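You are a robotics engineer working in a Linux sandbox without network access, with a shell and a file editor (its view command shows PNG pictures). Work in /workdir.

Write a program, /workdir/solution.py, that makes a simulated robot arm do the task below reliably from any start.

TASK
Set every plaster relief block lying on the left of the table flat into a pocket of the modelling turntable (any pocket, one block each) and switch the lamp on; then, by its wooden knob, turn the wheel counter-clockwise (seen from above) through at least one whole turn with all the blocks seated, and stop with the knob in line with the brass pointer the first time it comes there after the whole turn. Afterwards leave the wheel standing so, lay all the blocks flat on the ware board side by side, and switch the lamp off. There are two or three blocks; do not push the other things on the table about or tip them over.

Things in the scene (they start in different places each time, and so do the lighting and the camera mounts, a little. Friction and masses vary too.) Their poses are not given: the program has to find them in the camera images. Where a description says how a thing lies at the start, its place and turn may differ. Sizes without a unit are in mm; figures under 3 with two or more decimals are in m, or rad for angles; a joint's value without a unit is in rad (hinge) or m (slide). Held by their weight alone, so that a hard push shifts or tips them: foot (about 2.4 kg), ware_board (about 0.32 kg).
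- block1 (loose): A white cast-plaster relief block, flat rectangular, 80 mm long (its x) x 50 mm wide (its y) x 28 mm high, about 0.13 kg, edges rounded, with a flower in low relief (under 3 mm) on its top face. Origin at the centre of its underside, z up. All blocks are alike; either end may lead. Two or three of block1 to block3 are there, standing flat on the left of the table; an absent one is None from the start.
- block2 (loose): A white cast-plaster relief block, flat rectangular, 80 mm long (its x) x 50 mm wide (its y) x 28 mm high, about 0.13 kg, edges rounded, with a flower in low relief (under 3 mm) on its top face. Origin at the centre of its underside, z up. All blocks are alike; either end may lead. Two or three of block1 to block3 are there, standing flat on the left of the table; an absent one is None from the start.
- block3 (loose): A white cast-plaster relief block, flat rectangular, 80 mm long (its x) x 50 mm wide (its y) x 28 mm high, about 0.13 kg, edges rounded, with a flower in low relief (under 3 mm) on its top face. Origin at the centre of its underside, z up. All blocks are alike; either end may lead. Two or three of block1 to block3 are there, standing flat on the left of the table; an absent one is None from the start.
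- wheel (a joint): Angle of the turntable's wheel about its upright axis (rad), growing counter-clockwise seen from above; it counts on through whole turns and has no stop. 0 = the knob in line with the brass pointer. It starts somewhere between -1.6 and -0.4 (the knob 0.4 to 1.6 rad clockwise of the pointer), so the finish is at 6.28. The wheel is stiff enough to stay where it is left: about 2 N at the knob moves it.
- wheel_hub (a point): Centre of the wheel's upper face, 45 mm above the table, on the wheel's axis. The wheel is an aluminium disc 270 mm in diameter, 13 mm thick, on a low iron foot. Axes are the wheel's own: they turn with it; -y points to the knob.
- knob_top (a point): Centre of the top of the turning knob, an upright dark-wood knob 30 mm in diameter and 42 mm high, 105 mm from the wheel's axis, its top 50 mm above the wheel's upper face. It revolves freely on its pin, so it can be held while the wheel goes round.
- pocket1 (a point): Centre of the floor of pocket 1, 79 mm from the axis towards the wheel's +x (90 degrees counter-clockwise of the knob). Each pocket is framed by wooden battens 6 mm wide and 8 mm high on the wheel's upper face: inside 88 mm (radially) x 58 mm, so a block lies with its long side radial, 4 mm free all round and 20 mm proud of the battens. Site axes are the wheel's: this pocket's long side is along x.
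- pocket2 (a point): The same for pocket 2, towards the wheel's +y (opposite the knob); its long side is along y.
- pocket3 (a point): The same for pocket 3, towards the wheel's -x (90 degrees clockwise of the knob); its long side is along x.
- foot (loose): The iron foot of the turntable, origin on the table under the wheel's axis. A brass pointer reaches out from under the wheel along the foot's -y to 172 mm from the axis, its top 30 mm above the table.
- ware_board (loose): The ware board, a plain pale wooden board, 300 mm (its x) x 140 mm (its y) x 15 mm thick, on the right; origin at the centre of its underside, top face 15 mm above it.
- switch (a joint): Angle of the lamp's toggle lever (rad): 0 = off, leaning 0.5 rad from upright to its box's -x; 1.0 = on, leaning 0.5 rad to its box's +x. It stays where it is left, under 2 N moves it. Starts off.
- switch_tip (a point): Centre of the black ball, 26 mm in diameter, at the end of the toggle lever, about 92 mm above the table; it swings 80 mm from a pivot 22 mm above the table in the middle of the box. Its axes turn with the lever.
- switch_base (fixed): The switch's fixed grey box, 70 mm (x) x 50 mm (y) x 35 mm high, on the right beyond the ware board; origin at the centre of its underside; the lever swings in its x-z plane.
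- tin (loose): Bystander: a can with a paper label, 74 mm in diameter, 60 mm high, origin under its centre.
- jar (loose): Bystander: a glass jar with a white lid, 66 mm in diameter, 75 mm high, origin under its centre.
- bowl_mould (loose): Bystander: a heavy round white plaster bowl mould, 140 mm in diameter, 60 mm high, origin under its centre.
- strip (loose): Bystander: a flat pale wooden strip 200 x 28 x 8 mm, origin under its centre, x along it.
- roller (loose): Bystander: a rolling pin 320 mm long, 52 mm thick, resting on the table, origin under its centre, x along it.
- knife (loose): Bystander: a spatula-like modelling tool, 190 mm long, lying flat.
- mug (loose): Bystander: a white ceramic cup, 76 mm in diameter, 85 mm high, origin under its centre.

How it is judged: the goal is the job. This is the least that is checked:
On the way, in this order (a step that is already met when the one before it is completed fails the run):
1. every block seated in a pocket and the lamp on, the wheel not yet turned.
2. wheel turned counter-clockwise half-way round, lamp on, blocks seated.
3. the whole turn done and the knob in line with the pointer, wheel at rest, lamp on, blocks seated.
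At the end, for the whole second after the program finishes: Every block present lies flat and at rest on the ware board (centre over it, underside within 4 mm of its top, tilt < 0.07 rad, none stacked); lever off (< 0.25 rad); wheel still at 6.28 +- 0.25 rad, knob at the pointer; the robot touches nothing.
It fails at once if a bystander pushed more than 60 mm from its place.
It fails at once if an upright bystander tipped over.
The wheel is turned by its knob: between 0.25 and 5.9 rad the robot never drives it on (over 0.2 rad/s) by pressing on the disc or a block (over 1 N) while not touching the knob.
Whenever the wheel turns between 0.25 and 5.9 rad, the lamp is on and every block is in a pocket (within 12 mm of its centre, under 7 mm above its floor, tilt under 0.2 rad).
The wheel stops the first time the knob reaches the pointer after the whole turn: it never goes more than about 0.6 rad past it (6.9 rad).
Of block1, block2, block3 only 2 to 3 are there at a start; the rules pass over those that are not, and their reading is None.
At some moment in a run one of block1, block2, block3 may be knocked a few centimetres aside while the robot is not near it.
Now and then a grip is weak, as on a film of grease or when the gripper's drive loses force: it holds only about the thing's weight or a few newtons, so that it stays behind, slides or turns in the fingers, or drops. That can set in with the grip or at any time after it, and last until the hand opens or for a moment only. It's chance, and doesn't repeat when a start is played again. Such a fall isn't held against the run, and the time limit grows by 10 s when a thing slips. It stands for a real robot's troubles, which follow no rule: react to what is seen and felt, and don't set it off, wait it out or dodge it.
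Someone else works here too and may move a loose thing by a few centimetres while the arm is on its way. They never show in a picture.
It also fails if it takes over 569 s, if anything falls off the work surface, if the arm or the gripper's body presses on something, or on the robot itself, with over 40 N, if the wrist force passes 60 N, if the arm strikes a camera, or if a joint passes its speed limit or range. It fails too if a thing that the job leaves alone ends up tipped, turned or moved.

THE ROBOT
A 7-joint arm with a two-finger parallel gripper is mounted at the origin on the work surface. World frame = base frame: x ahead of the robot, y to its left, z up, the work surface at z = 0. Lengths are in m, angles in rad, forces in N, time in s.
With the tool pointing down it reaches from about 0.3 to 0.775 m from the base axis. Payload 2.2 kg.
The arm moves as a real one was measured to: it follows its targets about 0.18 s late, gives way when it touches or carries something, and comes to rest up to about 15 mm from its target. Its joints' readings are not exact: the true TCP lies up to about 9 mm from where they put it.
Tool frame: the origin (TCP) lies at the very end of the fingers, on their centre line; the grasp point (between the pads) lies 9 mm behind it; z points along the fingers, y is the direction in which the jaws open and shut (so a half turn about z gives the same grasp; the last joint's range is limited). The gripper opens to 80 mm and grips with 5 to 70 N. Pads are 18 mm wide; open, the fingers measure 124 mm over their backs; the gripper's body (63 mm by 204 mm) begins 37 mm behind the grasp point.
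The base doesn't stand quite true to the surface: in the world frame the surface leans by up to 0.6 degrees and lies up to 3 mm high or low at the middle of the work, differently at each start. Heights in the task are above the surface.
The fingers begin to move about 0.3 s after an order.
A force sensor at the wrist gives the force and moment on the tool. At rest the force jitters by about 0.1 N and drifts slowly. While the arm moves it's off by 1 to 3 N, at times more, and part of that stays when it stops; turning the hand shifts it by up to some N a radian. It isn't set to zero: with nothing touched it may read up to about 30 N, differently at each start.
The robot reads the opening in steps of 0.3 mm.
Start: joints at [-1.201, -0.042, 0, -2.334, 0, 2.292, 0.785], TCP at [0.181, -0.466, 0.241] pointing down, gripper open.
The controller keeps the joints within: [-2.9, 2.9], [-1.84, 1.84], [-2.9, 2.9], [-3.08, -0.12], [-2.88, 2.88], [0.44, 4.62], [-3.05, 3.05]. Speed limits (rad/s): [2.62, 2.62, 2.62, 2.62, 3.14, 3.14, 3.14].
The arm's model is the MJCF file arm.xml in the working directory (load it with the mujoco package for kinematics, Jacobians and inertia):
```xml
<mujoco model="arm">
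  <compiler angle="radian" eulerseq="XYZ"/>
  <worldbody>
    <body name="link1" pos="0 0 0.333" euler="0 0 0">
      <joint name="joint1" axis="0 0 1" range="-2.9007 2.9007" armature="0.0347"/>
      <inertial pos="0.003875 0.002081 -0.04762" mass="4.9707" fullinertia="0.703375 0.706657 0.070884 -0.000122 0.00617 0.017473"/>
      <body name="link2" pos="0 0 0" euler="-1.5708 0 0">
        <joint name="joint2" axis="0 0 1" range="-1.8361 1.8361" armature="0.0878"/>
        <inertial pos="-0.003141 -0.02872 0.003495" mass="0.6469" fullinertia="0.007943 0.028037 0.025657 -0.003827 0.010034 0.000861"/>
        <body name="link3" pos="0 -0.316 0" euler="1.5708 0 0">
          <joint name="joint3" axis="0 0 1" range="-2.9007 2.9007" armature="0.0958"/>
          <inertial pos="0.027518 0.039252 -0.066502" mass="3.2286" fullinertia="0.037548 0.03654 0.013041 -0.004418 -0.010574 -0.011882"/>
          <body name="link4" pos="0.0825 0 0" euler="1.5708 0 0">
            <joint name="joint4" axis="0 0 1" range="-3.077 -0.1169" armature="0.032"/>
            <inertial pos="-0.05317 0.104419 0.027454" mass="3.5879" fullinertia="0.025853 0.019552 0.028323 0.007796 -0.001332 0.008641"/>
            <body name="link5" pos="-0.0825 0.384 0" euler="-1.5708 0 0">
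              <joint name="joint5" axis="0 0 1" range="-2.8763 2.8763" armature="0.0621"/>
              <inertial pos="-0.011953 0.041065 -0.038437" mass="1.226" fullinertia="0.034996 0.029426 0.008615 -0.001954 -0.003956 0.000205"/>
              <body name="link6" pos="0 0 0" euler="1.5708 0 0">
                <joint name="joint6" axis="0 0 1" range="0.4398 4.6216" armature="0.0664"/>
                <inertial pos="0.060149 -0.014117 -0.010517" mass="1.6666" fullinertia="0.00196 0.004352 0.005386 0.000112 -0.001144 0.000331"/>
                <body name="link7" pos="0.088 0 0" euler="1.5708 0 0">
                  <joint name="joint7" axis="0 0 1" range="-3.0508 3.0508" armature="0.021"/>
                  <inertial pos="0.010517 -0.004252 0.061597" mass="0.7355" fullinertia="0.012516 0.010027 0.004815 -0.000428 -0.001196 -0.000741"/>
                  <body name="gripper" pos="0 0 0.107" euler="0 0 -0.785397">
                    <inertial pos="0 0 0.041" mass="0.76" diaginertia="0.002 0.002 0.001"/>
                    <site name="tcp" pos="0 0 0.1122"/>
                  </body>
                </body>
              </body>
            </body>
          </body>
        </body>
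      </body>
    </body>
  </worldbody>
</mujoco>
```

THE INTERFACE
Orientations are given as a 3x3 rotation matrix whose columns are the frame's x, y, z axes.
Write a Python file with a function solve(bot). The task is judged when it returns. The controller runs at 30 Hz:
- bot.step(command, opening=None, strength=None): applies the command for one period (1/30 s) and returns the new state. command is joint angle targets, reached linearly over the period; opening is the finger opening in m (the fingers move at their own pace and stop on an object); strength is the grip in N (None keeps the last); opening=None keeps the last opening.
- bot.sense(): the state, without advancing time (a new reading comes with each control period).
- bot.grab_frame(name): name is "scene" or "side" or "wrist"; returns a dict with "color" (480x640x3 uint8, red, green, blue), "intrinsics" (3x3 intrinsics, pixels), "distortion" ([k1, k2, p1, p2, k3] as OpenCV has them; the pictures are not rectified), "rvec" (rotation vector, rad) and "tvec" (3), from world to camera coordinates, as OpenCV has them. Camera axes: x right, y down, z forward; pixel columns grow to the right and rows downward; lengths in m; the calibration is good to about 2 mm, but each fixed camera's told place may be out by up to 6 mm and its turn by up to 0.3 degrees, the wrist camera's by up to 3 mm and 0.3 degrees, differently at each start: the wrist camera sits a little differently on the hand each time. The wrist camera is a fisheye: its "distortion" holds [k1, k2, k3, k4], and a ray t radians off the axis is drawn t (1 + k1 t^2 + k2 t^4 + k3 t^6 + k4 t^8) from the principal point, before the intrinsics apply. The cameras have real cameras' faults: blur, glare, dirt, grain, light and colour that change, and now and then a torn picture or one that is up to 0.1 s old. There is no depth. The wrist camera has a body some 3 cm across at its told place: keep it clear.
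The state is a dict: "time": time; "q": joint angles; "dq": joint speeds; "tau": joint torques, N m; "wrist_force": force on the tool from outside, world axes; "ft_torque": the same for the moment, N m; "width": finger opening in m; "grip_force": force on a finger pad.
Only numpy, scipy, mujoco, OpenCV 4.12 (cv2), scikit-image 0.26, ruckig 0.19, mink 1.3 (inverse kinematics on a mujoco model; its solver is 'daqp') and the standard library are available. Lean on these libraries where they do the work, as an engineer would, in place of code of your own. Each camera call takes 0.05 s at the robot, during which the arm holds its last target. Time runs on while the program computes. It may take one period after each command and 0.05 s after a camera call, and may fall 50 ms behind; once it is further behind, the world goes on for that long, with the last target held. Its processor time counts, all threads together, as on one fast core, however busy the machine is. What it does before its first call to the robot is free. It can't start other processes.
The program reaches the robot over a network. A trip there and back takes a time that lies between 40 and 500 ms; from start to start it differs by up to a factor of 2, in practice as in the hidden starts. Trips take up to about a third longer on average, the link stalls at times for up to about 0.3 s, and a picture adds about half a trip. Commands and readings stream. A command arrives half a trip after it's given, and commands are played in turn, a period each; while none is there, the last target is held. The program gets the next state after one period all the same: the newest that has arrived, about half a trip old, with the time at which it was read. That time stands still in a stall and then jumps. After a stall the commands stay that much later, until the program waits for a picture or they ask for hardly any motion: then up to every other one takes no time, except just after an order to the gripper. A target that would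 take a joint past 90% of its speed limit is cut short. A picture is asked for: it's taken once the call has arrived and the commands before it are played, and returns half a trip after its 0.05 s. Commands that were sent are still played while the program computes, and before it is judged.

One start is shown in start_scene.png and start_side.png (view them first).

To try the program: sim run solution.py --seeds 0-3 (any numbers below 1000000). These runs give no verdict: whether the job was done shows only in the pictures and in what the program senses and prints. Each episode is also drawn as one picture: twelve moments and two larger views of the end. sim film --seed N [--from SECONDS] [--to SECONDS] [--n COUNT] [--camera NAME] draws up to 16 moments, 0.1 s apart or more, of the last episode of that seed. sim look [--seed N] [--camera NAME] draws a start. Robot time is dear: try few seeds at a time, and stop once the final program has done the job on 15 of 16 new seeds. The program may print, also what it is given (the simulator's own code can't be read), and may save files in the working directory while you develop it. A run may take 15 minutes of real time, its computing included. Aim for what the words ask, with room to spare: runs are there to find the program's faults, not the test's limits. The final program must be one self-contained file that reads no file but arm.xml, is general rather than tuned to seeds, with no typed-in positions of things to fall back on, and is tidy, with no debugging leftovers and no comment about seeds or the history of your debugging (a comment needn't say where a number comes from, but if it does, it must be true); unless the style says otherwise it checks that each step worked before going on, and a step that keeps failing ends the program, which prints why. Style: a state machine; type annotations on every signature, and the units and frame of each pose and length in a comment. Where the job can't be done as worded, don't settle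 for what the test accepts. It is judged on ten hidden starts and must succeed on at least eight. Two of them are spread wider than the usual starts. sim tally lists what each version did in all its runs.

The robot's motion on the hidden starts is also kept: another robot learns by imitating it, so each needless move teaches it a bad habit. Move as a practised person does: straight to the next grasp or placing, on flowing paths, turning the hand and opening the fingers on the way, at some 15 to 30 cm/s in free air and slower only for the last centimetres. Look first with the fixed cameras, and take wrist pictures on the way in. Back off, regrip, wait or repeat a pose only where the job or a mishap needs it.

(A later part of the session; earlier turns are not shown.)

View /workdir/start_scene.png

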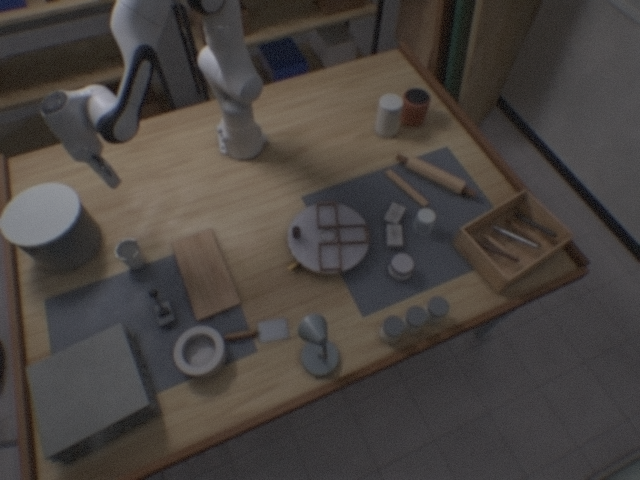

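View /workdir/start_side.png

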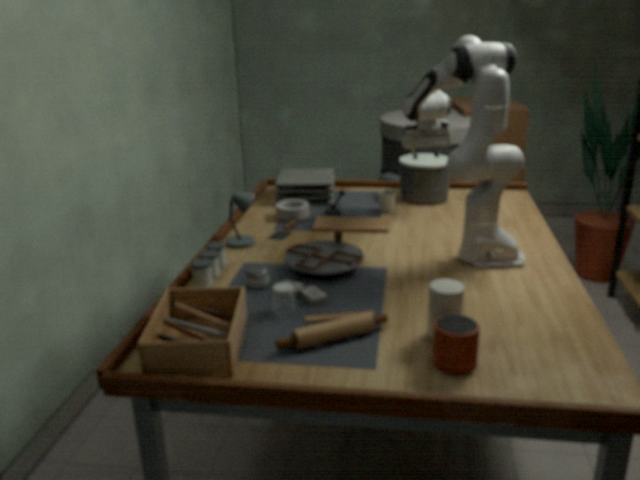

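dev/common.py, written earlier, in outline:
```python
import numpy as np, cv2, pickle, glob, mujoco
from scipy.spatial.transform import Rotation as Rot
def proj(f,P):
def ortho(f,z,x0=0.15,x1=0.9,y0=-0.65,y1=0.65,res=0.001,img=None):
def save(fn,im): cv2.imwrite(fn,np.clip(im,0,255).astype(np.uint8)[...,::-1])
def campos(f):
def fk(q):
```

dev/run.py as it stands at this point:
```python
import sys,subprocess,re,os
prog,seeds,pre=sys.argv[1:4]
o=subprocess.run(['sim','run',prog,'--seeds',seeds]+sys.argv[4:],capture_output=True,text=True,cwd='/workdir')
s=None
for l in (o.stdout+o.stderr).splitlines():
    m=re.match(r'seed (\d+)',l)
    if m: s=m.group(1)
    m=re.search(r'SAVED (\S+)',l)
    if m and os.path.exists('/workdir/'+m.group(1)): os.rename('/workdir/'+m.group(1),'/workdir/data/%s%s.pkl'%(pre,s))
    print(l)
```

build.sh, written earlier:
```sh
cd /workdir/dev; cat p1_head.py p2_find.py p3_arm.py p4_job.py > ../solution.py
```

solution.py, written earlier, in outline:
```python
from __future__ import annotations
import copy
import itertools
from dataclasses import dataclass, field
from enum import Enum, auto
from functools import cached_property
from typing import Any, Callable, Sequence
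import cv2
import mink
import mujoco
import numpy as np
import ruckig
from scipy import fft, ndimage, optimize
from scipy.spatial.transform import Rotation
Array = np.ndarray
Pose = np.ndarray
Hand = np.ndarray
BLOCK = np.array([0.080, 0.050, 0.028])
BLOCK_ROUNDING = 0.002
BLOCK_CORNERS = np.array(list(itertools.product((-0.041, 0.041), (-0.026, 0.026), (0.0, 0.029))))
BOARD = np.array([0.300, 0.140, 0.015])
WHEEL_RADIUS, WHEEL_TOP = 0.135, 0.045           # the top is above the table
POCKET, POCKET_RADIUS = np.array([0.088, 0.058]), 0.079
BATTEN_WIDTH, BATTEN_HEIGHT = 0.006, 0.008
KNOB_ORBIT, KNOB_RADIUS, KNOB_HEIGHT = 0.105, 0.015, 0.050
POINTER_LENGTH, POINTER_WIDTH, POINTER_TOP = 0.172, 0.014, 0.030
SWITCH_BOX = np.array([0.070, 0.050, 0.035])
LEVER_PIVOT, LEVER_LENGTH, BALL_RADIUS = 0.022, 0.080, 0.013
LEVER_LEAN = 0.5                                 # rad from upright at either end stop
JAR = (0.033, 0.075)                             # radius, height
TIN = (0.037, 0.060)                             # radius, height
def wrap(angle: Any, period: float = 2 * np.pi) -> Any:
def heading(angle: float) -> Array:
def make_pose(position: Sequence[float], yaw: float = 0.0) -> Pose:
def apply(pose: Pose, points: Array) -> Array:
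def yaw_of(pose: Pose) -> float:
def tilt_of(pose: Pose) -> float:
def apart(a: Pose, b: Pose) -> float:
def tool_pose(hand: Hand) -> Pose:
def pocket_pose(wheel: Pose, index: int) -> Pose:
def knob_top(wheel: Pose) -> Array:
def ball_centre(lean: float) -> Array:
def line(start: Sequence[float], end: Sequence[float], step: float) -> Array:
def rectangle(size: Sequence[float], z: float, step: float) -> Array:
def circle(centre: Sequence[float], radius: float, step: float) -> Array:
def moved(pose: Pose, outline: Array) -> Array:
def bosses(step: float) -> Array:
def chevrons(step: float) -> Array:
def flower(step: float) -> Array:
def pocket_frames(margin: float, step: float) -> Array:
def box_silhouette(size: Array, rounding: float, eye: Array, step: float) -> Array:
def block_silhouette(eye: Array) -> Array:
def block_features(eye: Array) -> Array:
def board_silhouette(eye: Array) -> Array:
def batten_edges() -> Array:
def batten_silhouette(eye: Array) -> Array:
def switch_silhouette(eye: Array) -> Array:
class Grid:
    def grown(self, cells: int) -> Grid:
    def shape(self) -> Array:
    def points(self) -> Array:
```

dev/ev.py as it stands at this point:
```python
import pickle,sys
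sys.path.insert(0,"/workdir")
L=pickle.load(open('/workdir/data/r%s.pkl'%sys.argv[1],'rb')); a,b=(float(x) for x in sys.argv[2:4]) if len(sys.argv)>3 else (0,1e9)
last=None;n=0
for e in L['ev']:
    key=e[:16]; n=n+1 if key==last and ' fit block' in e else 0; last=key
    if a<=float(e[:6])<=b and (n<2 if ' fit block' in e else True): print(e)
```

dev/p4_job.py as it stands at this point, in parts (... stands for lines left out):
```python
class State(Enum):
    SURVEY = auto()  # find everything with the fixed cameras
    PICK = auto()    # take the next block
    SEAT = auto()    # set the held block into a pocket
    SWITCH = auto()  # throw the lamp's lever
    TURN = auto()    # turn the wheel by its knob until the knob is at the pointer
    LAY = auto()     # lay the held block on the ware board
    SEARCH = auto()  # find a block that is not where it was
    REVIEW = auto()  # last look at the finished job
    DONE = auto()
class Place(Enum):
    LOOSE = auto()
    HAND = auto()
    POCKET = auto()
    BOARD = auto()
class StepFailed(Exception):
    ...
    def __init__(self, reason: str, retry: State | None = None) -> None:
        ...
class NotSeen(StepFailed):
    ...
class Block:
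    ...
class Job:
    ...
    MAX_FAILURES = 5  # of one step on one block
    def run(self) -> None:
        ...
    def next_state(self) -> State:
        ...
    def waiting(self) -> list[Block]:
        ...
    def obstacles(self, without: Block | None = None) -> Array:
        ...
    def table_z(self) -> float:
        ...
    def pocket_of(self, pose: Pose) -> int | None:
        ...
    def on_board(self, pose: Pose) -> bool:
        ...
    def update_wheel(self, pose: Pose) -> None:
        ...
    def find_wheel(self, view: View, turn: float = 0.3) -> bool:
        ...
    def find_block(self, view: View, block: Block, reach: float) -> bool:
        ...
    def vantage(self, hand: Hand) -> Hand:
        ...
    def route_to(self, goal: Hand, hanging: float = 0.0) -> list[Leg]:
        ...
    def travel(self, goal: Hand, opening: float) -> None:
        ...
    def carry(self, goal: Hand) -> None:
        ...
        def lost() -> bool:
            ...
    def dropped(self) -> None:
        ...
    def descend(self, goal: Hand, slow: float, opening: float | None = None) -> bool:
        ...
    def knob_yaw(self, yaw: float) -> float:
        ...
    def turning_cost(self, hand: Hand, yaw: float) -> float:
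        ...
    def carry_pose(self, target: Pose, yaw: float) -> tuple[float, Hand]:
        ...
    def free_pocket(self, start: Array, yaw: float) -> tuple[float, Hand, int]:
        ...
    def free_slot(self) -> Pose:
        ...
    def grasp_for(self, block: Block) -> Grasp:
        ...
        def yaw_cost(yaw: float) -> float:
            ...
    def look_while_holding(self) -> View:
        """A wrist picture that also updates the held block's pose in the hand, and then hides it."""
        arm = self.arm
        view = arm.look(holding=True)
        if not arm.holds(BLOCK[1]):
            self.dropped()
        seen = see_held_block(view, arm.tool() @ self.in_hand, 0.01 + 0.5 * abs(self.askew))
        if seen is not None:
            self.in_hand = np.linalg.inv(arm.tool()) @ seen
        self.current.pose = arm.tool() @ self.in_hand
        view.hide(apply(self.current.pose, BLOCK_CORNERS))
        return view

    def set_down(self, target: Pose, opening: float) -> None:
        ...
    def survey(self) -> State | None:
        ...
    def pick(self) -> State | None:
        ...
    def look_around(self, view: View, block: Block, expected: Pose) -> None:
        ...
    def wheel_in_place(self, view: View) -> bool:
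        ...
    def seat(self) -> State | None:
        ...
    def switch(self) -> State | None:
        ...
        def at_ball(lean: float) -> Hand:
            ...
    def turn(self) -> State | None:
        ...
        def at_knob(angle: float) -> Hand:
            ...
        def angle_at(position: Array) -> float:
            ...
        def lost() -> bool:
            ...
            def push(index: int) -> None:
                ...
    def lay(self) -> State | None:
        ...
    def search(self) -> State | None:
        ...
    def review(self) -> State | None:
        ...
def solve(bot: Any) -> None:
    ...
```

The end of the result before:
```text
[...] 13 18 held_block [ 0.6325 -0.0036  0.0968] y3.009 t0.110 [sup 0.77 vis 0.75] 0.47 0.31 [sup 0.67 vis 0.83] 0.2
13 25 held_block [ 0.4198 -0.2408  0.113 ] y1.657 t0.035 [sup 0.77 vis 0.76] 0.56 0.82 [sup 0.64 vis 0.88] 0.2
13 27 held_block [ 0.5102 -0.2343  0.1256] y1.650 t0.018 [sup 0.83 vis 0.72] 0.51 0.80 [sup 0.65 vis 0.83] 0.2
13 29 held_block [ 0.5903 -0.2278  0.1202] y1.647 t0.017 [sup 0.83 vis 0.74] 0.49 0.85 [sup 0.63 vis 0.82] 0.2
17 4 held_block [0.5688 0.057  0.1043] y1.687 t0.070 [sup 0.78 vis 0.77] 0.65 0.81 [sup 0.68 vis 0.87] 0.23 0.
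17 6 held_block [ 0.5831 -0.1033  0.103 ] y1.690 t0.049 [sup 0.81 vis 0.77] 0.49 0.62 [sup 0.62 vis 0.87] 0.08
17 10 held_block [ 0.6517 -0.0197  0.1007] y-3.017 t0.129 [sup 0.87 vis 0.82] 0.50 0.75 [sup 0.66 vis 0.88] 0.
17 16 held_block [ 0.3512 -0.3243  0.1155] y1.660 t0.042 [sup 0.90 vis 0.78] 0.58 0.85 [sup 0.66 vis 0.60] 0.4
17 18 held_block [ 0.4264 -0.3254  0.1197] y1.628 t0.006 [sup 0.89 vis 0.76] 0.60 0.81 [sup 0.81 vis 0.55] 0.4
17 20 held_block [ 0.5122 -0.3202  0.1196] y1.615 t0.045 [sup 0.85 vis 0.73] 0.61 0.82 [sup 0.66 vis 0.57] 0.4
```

```bash
cd /workdir/dev; sed -i 's/0.01 + 0.5 \* abs(self.askew)/0.02 + 0.4 * abs(self.askew)/' p4_job.py; sh build.sh; cat > summ.py <<'E'
from common import *
import sys,re; sys.path.insert(0,'/workdir'); import solution as S
ims=[]
for s in sys.argv[1:]:
    L=pickle.load(open('/workdir/data/r%s.pkl'%s,'rb')); ev=L['ev']
    g=lambda p:[m.group(1) for e in ev for m in [re.search(p,e)] if m]
    print(s,'rest z',[x.split()[-1] for x in g(r'rest err \[(.*?)\s*\]')],'ptr',g(r'pointer \((....)'),'ang',g(r'angle (.*)')[1:2],g(r'angle (.*)')[-1:],'roll',[x.split()[-1] for x in g(r'descend \[(.*?)\s*\]') if float(x.split()[-1])],'lever',g(r'see_lever (.{1,5})'))
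    f=L['f'][-2]; im=ortho(f,0.04,0.2,0.85,-0.62,0.58,0.002).astype(float); im=np.ascontiguousarray(np.clip(im*100/im.mean(),0,255).astype(np.uint8)); cv2.putText(im,s,(5,25),0,0.9,(255,0,0),2)
    w=[f for f in L['f'] if f['name']=='wrist']; t=[f for f in w if f['tag']=='turn'][-1:] or w[-1:]
    ims.append(np.hstack([im]+[cv2.resize(x['color'],(433,im.shape[0])) for x in (t[0],w[-1])]))
for k in range(0,len(ims),4): save('/workdir/pics/s%d.png'%(k//4),np.vstack(ims[k:k+4]))
E
python run.py dev/rec.py 7,20,5,9 r | grep -v 'drawn\|SAVED'; python summ.py 7 20 5 9
```

View /workdir/pics/s0.png

```text
seed 7: ran (81.72 s, 1.71 s of it while the program computed)
  peaks (forces smoothed over 0.04 s; joint_speed as a share of its limit): {'wrist_N': 10.2, 'joint_speed': 0.65}; upsets: ['block1 knocked at 33.3 s']
  printed:
    Job done after 78.4 s.
seed 20: ran (96.65 s, 2.68 s of it while the program computed)
  peaks (forces smoothed over 0.04 s; joint_speed as a share of its limit): {'wrist_N': 10.69, 'joint_speed': 0.45}; upsets: ['block1 was moved 26 mm at 5.2 s']
  printed:
    Job done after 93.8 s.
seed 5: ran (117.2 s, 2.5 s of it while the program computed)
  peaks (forces smoothed over 0.04 s; joint_speed as a share of its limit): {'wrist_N': 13.85, 'joint_speed': 0.66}; upsets: ['block3 knocked at 81.9 s']
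  printed:
    33.9 s, SEAT: the block slipped out of the fingers
    Job done after 113.9 s.
seed 9: ran (102.66 s, 2.07 s of it while the program computed)
  peaks (forces smoothed over 0.04 s; joint_speed as a share of its limit): {'wrist_N': 9.54, 'joint_speed': 0.63}; upsets: ['block1 was moved 22 mm at 16.8 s', 'block3 knocked at 43.2 s']
  printed:
    Job done after 99.4 s.
4 run
7 rest z ['-0.3', '-1.6', '-0.3', '3.1'] ptr ['1.09'] ang ['6.308'] ['6.317'] roll [] lever ['-0.49', '0.505', '-0.50']
20 rest z ['-1.', '0.9', '1.9', '0.1', '1.3', '5.1'] ptr ['1.18'] ang ['6.313'] ['6.292'] roll ['-0.2'] lever ['-0.49', '0.498', '-0.49']
5 rest z ['1.4', '-2.4', '2.', '0.3', '-0.6', '2.8'] ptr ['1.25'] ang ['6.292'] ['6.292'] roll ['-0.1', '-0.1'] lever ['-0.50', '0.507', '-0.49']
9 rest z ['2.6', '-0.5', '1.4', '0.5', '2.4', '2.4'] ptr ['1.08'] ang ['6.320'] ['6.318'] roll ['0.2'] lever ['-0.50', '0.497', '-0.50']
```

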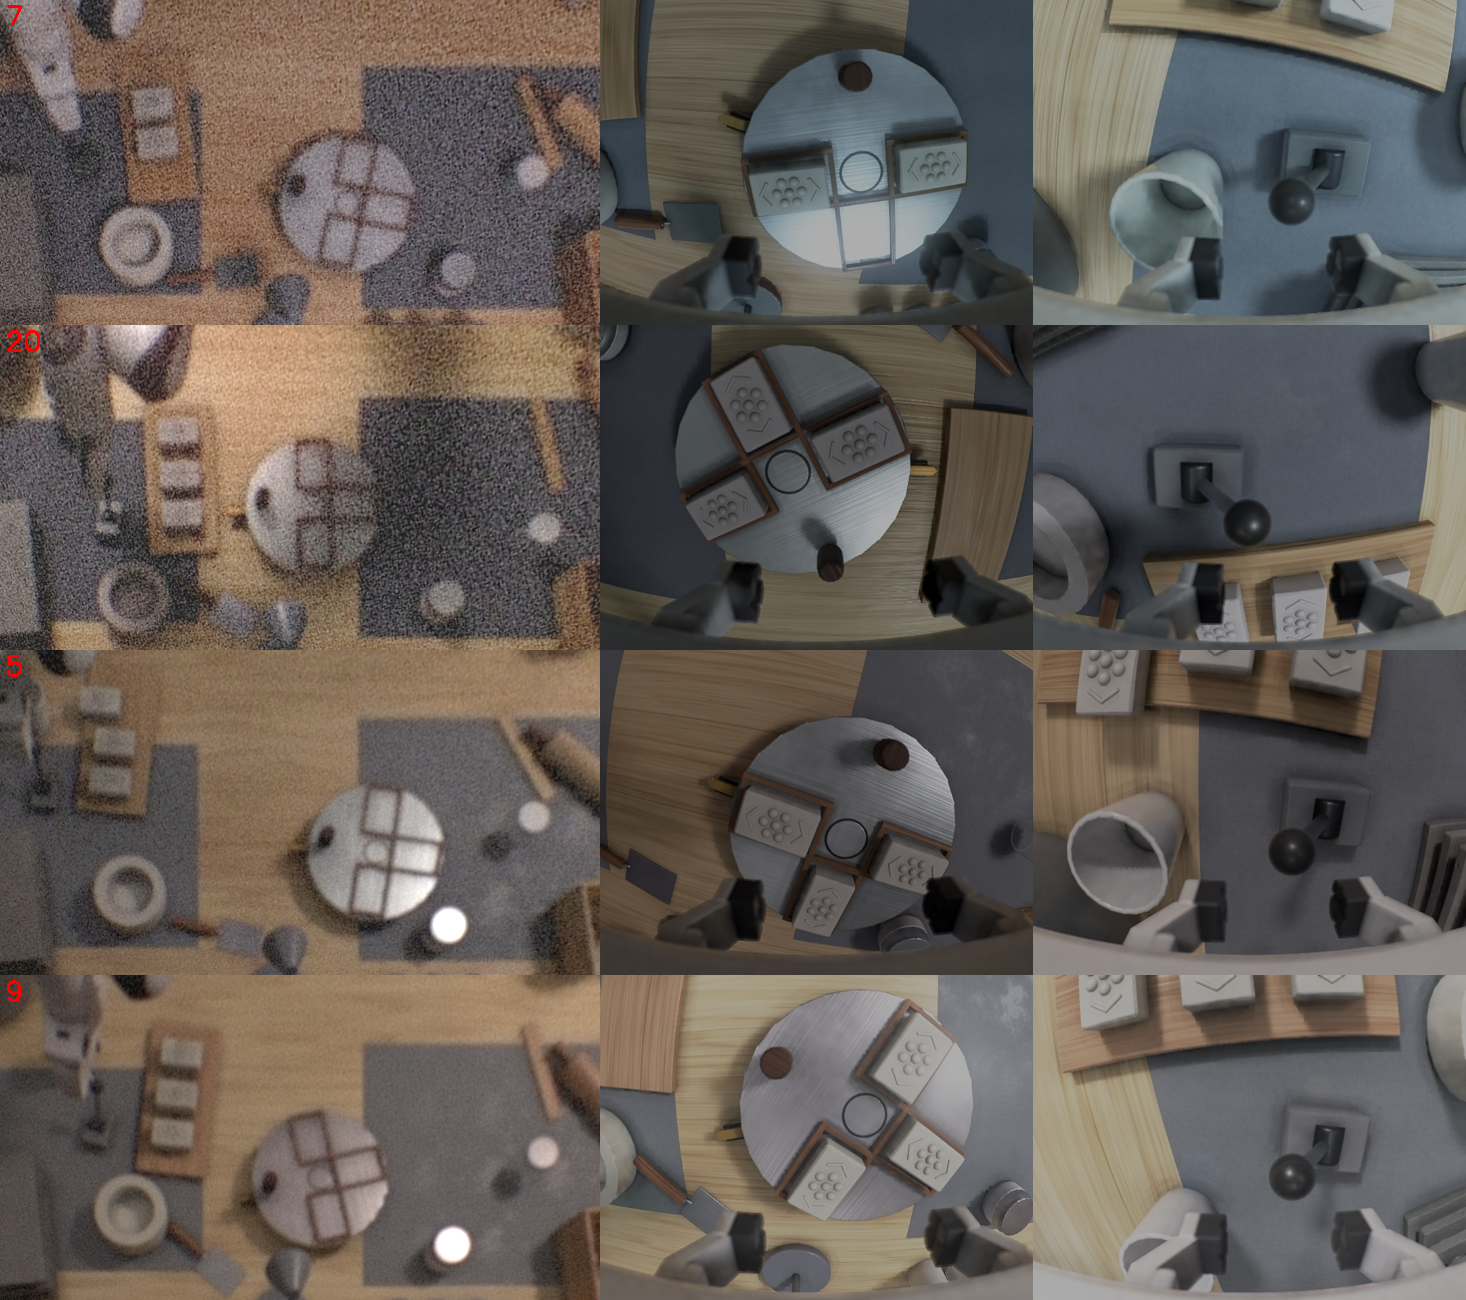

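```bash
cd /workdir/dev; python show.py 5 -q; python ev.py 20 62 90 | grep -v 'fit b[la]'; python - <<'E'
from common import *
import sys; sys.path.insert(0,'/workdir')
np.set_printoptions(precision=4,suppress=True,linewidth=160)
L=pickle.load(open('/workdir/data/r5.pkl','rb'))
for k in range(len(L['log'])):
    l=L['log'][k]
    if 32.2<l[2]['time']<34 and k%2: print(k,round(l[2]['time'],2),fk(l[2]['q'])[0],round(l[2]['width'],4),round(l[2]['grip_force'],1),l[2]['wrist_force'])
E
```

View /workdir/pics/b.png

```text
  63.6 k1555 f13     fit board_ sup 0.88 vis 0.60 [ 0.4935 -0.2657  0.008 ] yaw 0.036 tilt 0.000
  63.6 k1555 f13   set_down inhand [-0.0024  0.0003  0.0156] tilt 0.032
  63.6 k1555 f13   descend [ 0.4139 -0.2709  0.0383 -1.5391  0.    ]
  65.9 k1620 f13   rest err [-0.2 -0.1  0.1]
  65.9 k1620 f13 PICK
  69.1 k1697 f14   descend [ 0.5661  0.0858  0.0665 -1.5396  0.    ]
  71.6 k1766 f14   grip True w 0.0499 f 34.9 err [-0.3  0.9 -1.8]
  71.6 k1766 f14   angle 6.315
  71.6 k1766 f14 LAY
  74.8 k1841 f15     fit board_ sup 0.95 vis 0.76 [ 0.4992 -0.2648  0.007 ] yaw 0.036 tilt 0.000
  74.8 k1841 f15   set_down inhand [ 0.0001 -0.0004  0.0138] tilt 0.029
  74.8 k1841 f15   descend [ 0.4988 -0.2648  0.0355 -1.5394  0.    ]
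  77.1 k1904 f15   rest err [ 1.1 -0.1  1.3]
  77.1 k1904 f15 PICK
  80.3 k1974 f16   descend [0.6471 0.0088 0.0677 0.0085 0.    ]
  82.7 k2042 f16   grip True w 0.0499 f 35.0 err [ 0.6  0.4 -1.8]
  82.7 k2042 f16   angle 6.292
  82.7 k2042 f16 LAY
  85.7 k2108 f17     fit board_ sup 0.99 vis 0.60 [ 0.4982 -0.264   0.0049] yaw 0.036 tilt 0.000
  85.7 k2108 f17   set_down inhand [-0.0013  0.0002  0.0132] tilt 0.021
  85.7 k2108 f17   descend [ 0.5784 -0.2624  0.0325 -1.5334  0.    ]
  87.8 k2168 f17   rest err [0.5 0.1 5.1]
  87.8 k2168 f17 SWITCH
  87.8 k2168 f17   descend [ 0.6165 -0.4087  0.0926 -1.6492  0.    ]
727 32.27 [0.6367 0.3044 0.0177] 0.0641 0.0 [  4.312  -21.5305  -3.7647]
729 32.3 [0.6367 0.3043 0.0177] 0.061 0.0 [  4.0822 -21.6231  -3.8221]
731 32.31 [0.6367 0.3044 0.0177] 0.0604 0.0 [  4.1408 -21.4181  -3.9469]
733 32.38 [0.6367 0.3044 0.0177] 0.0539 0.0 [  4.2677 -21.6202  -4.0308]
735 32.44 [0.6367 0.3044 0.0177] 0.0505 34.7 [  4.2739 -21.1297  -3.6195]
737 32.62 [0.6369 0.3045 0.0178] 0.0499 11.1 [  4.3894 -21.2089  -4.2443]
739 32.71 [0.6368 0.3044 0.0177] 0.0499 5.4 [  3.8917 -21.4926  -3.8282]
741 32.77 [0.6369 0.3043 0.0177] 0.0499 5.3 [  3.9649 -21.07    -3.5941]
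743 32.81 [0.6369 0.3044 0.0177] 0.0499 5.3 [  4.0036 -21.3236  -3.7489]
745 32.88 [0.6369 0.3044 0.0177] 0.0499 5.3 [  3.5309 -21.2825  -3.9667]
747 32.94 [0.6369 0.3043 0.0177] 0.0499 5.3 [  3.9913 -21.2395  -3.9753]
749 33.01 [0.6369 0.3044 0.0177] 0.0499 5.3 [  3.9977 -21.2889  -3.8323]
751 33.08 [0.6369 0.3043 0.0177] 0.0499 5.3 [  3.7447 -21.6436  -3.8513]
753 33.14 [0.6369 0.3044 0.0177] 0.0499 5.3 [  3.7981 -21.4557  -3.7148]
755 33.23 [0.6369 0.3043 0.0177] 0.0499 5.3 [  3.682  -21.2959  -3.7614]
757 33.3 [0.6369 0.3044 0.0177] 0.0499 5.3 [  4.1985 -21.2695  -3.9451]
759 33.35 [0.6369 0.3044 0.0178] 0.0499 5.3 [  3.5211 -21.2012  -4.3968]
761 33.42 [0.6371 0.3044 0.0181] 0.0499 5.3 [  3.184  -22.2011  -4.9806]
763 33.48 [0.6375 0.3046 0.0202] 0.0499 5.3 [  3.8228 -21.5734  -5.1906]
765 33.56 [0.6372 0.3045 0.0266] 0.0499 5.3 [  3.7625 -21.6961  -5.2343]
767 33.62 [0.6366 0.3048 0.0363] 0.0487 0.7 [  4.3701 -21.7822  -4.1382]
769 33.7 [0.6358 0.3054 0.0512] 0.0339 0.0 [  5.507  -21.4668  -4.4048]
771 33.77 [0.6347 0.306  0.0666] 0.0203 0.0 [  5.0345 -22.8162  -3.7993]
773 33.83 [0.6335 0.3064 0.0802] 0.0086 0.0 [  3.7937 -22.5276  -3.6554]
775 33.86 [0.6329 0.3066 0.0877] 0.0043 0.0 [  3.1862 -21.7387  -3.1666]
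777 33.92 [0.6315 0.3068 0.1012] 0.0009 0.0 [  3.9857 -22.4779  -3.2696]
779 33.94 [0.6312 0.3067 0.1041] 0.0006 0.0 [  3.8635 -21.8901  -2.4288]
```

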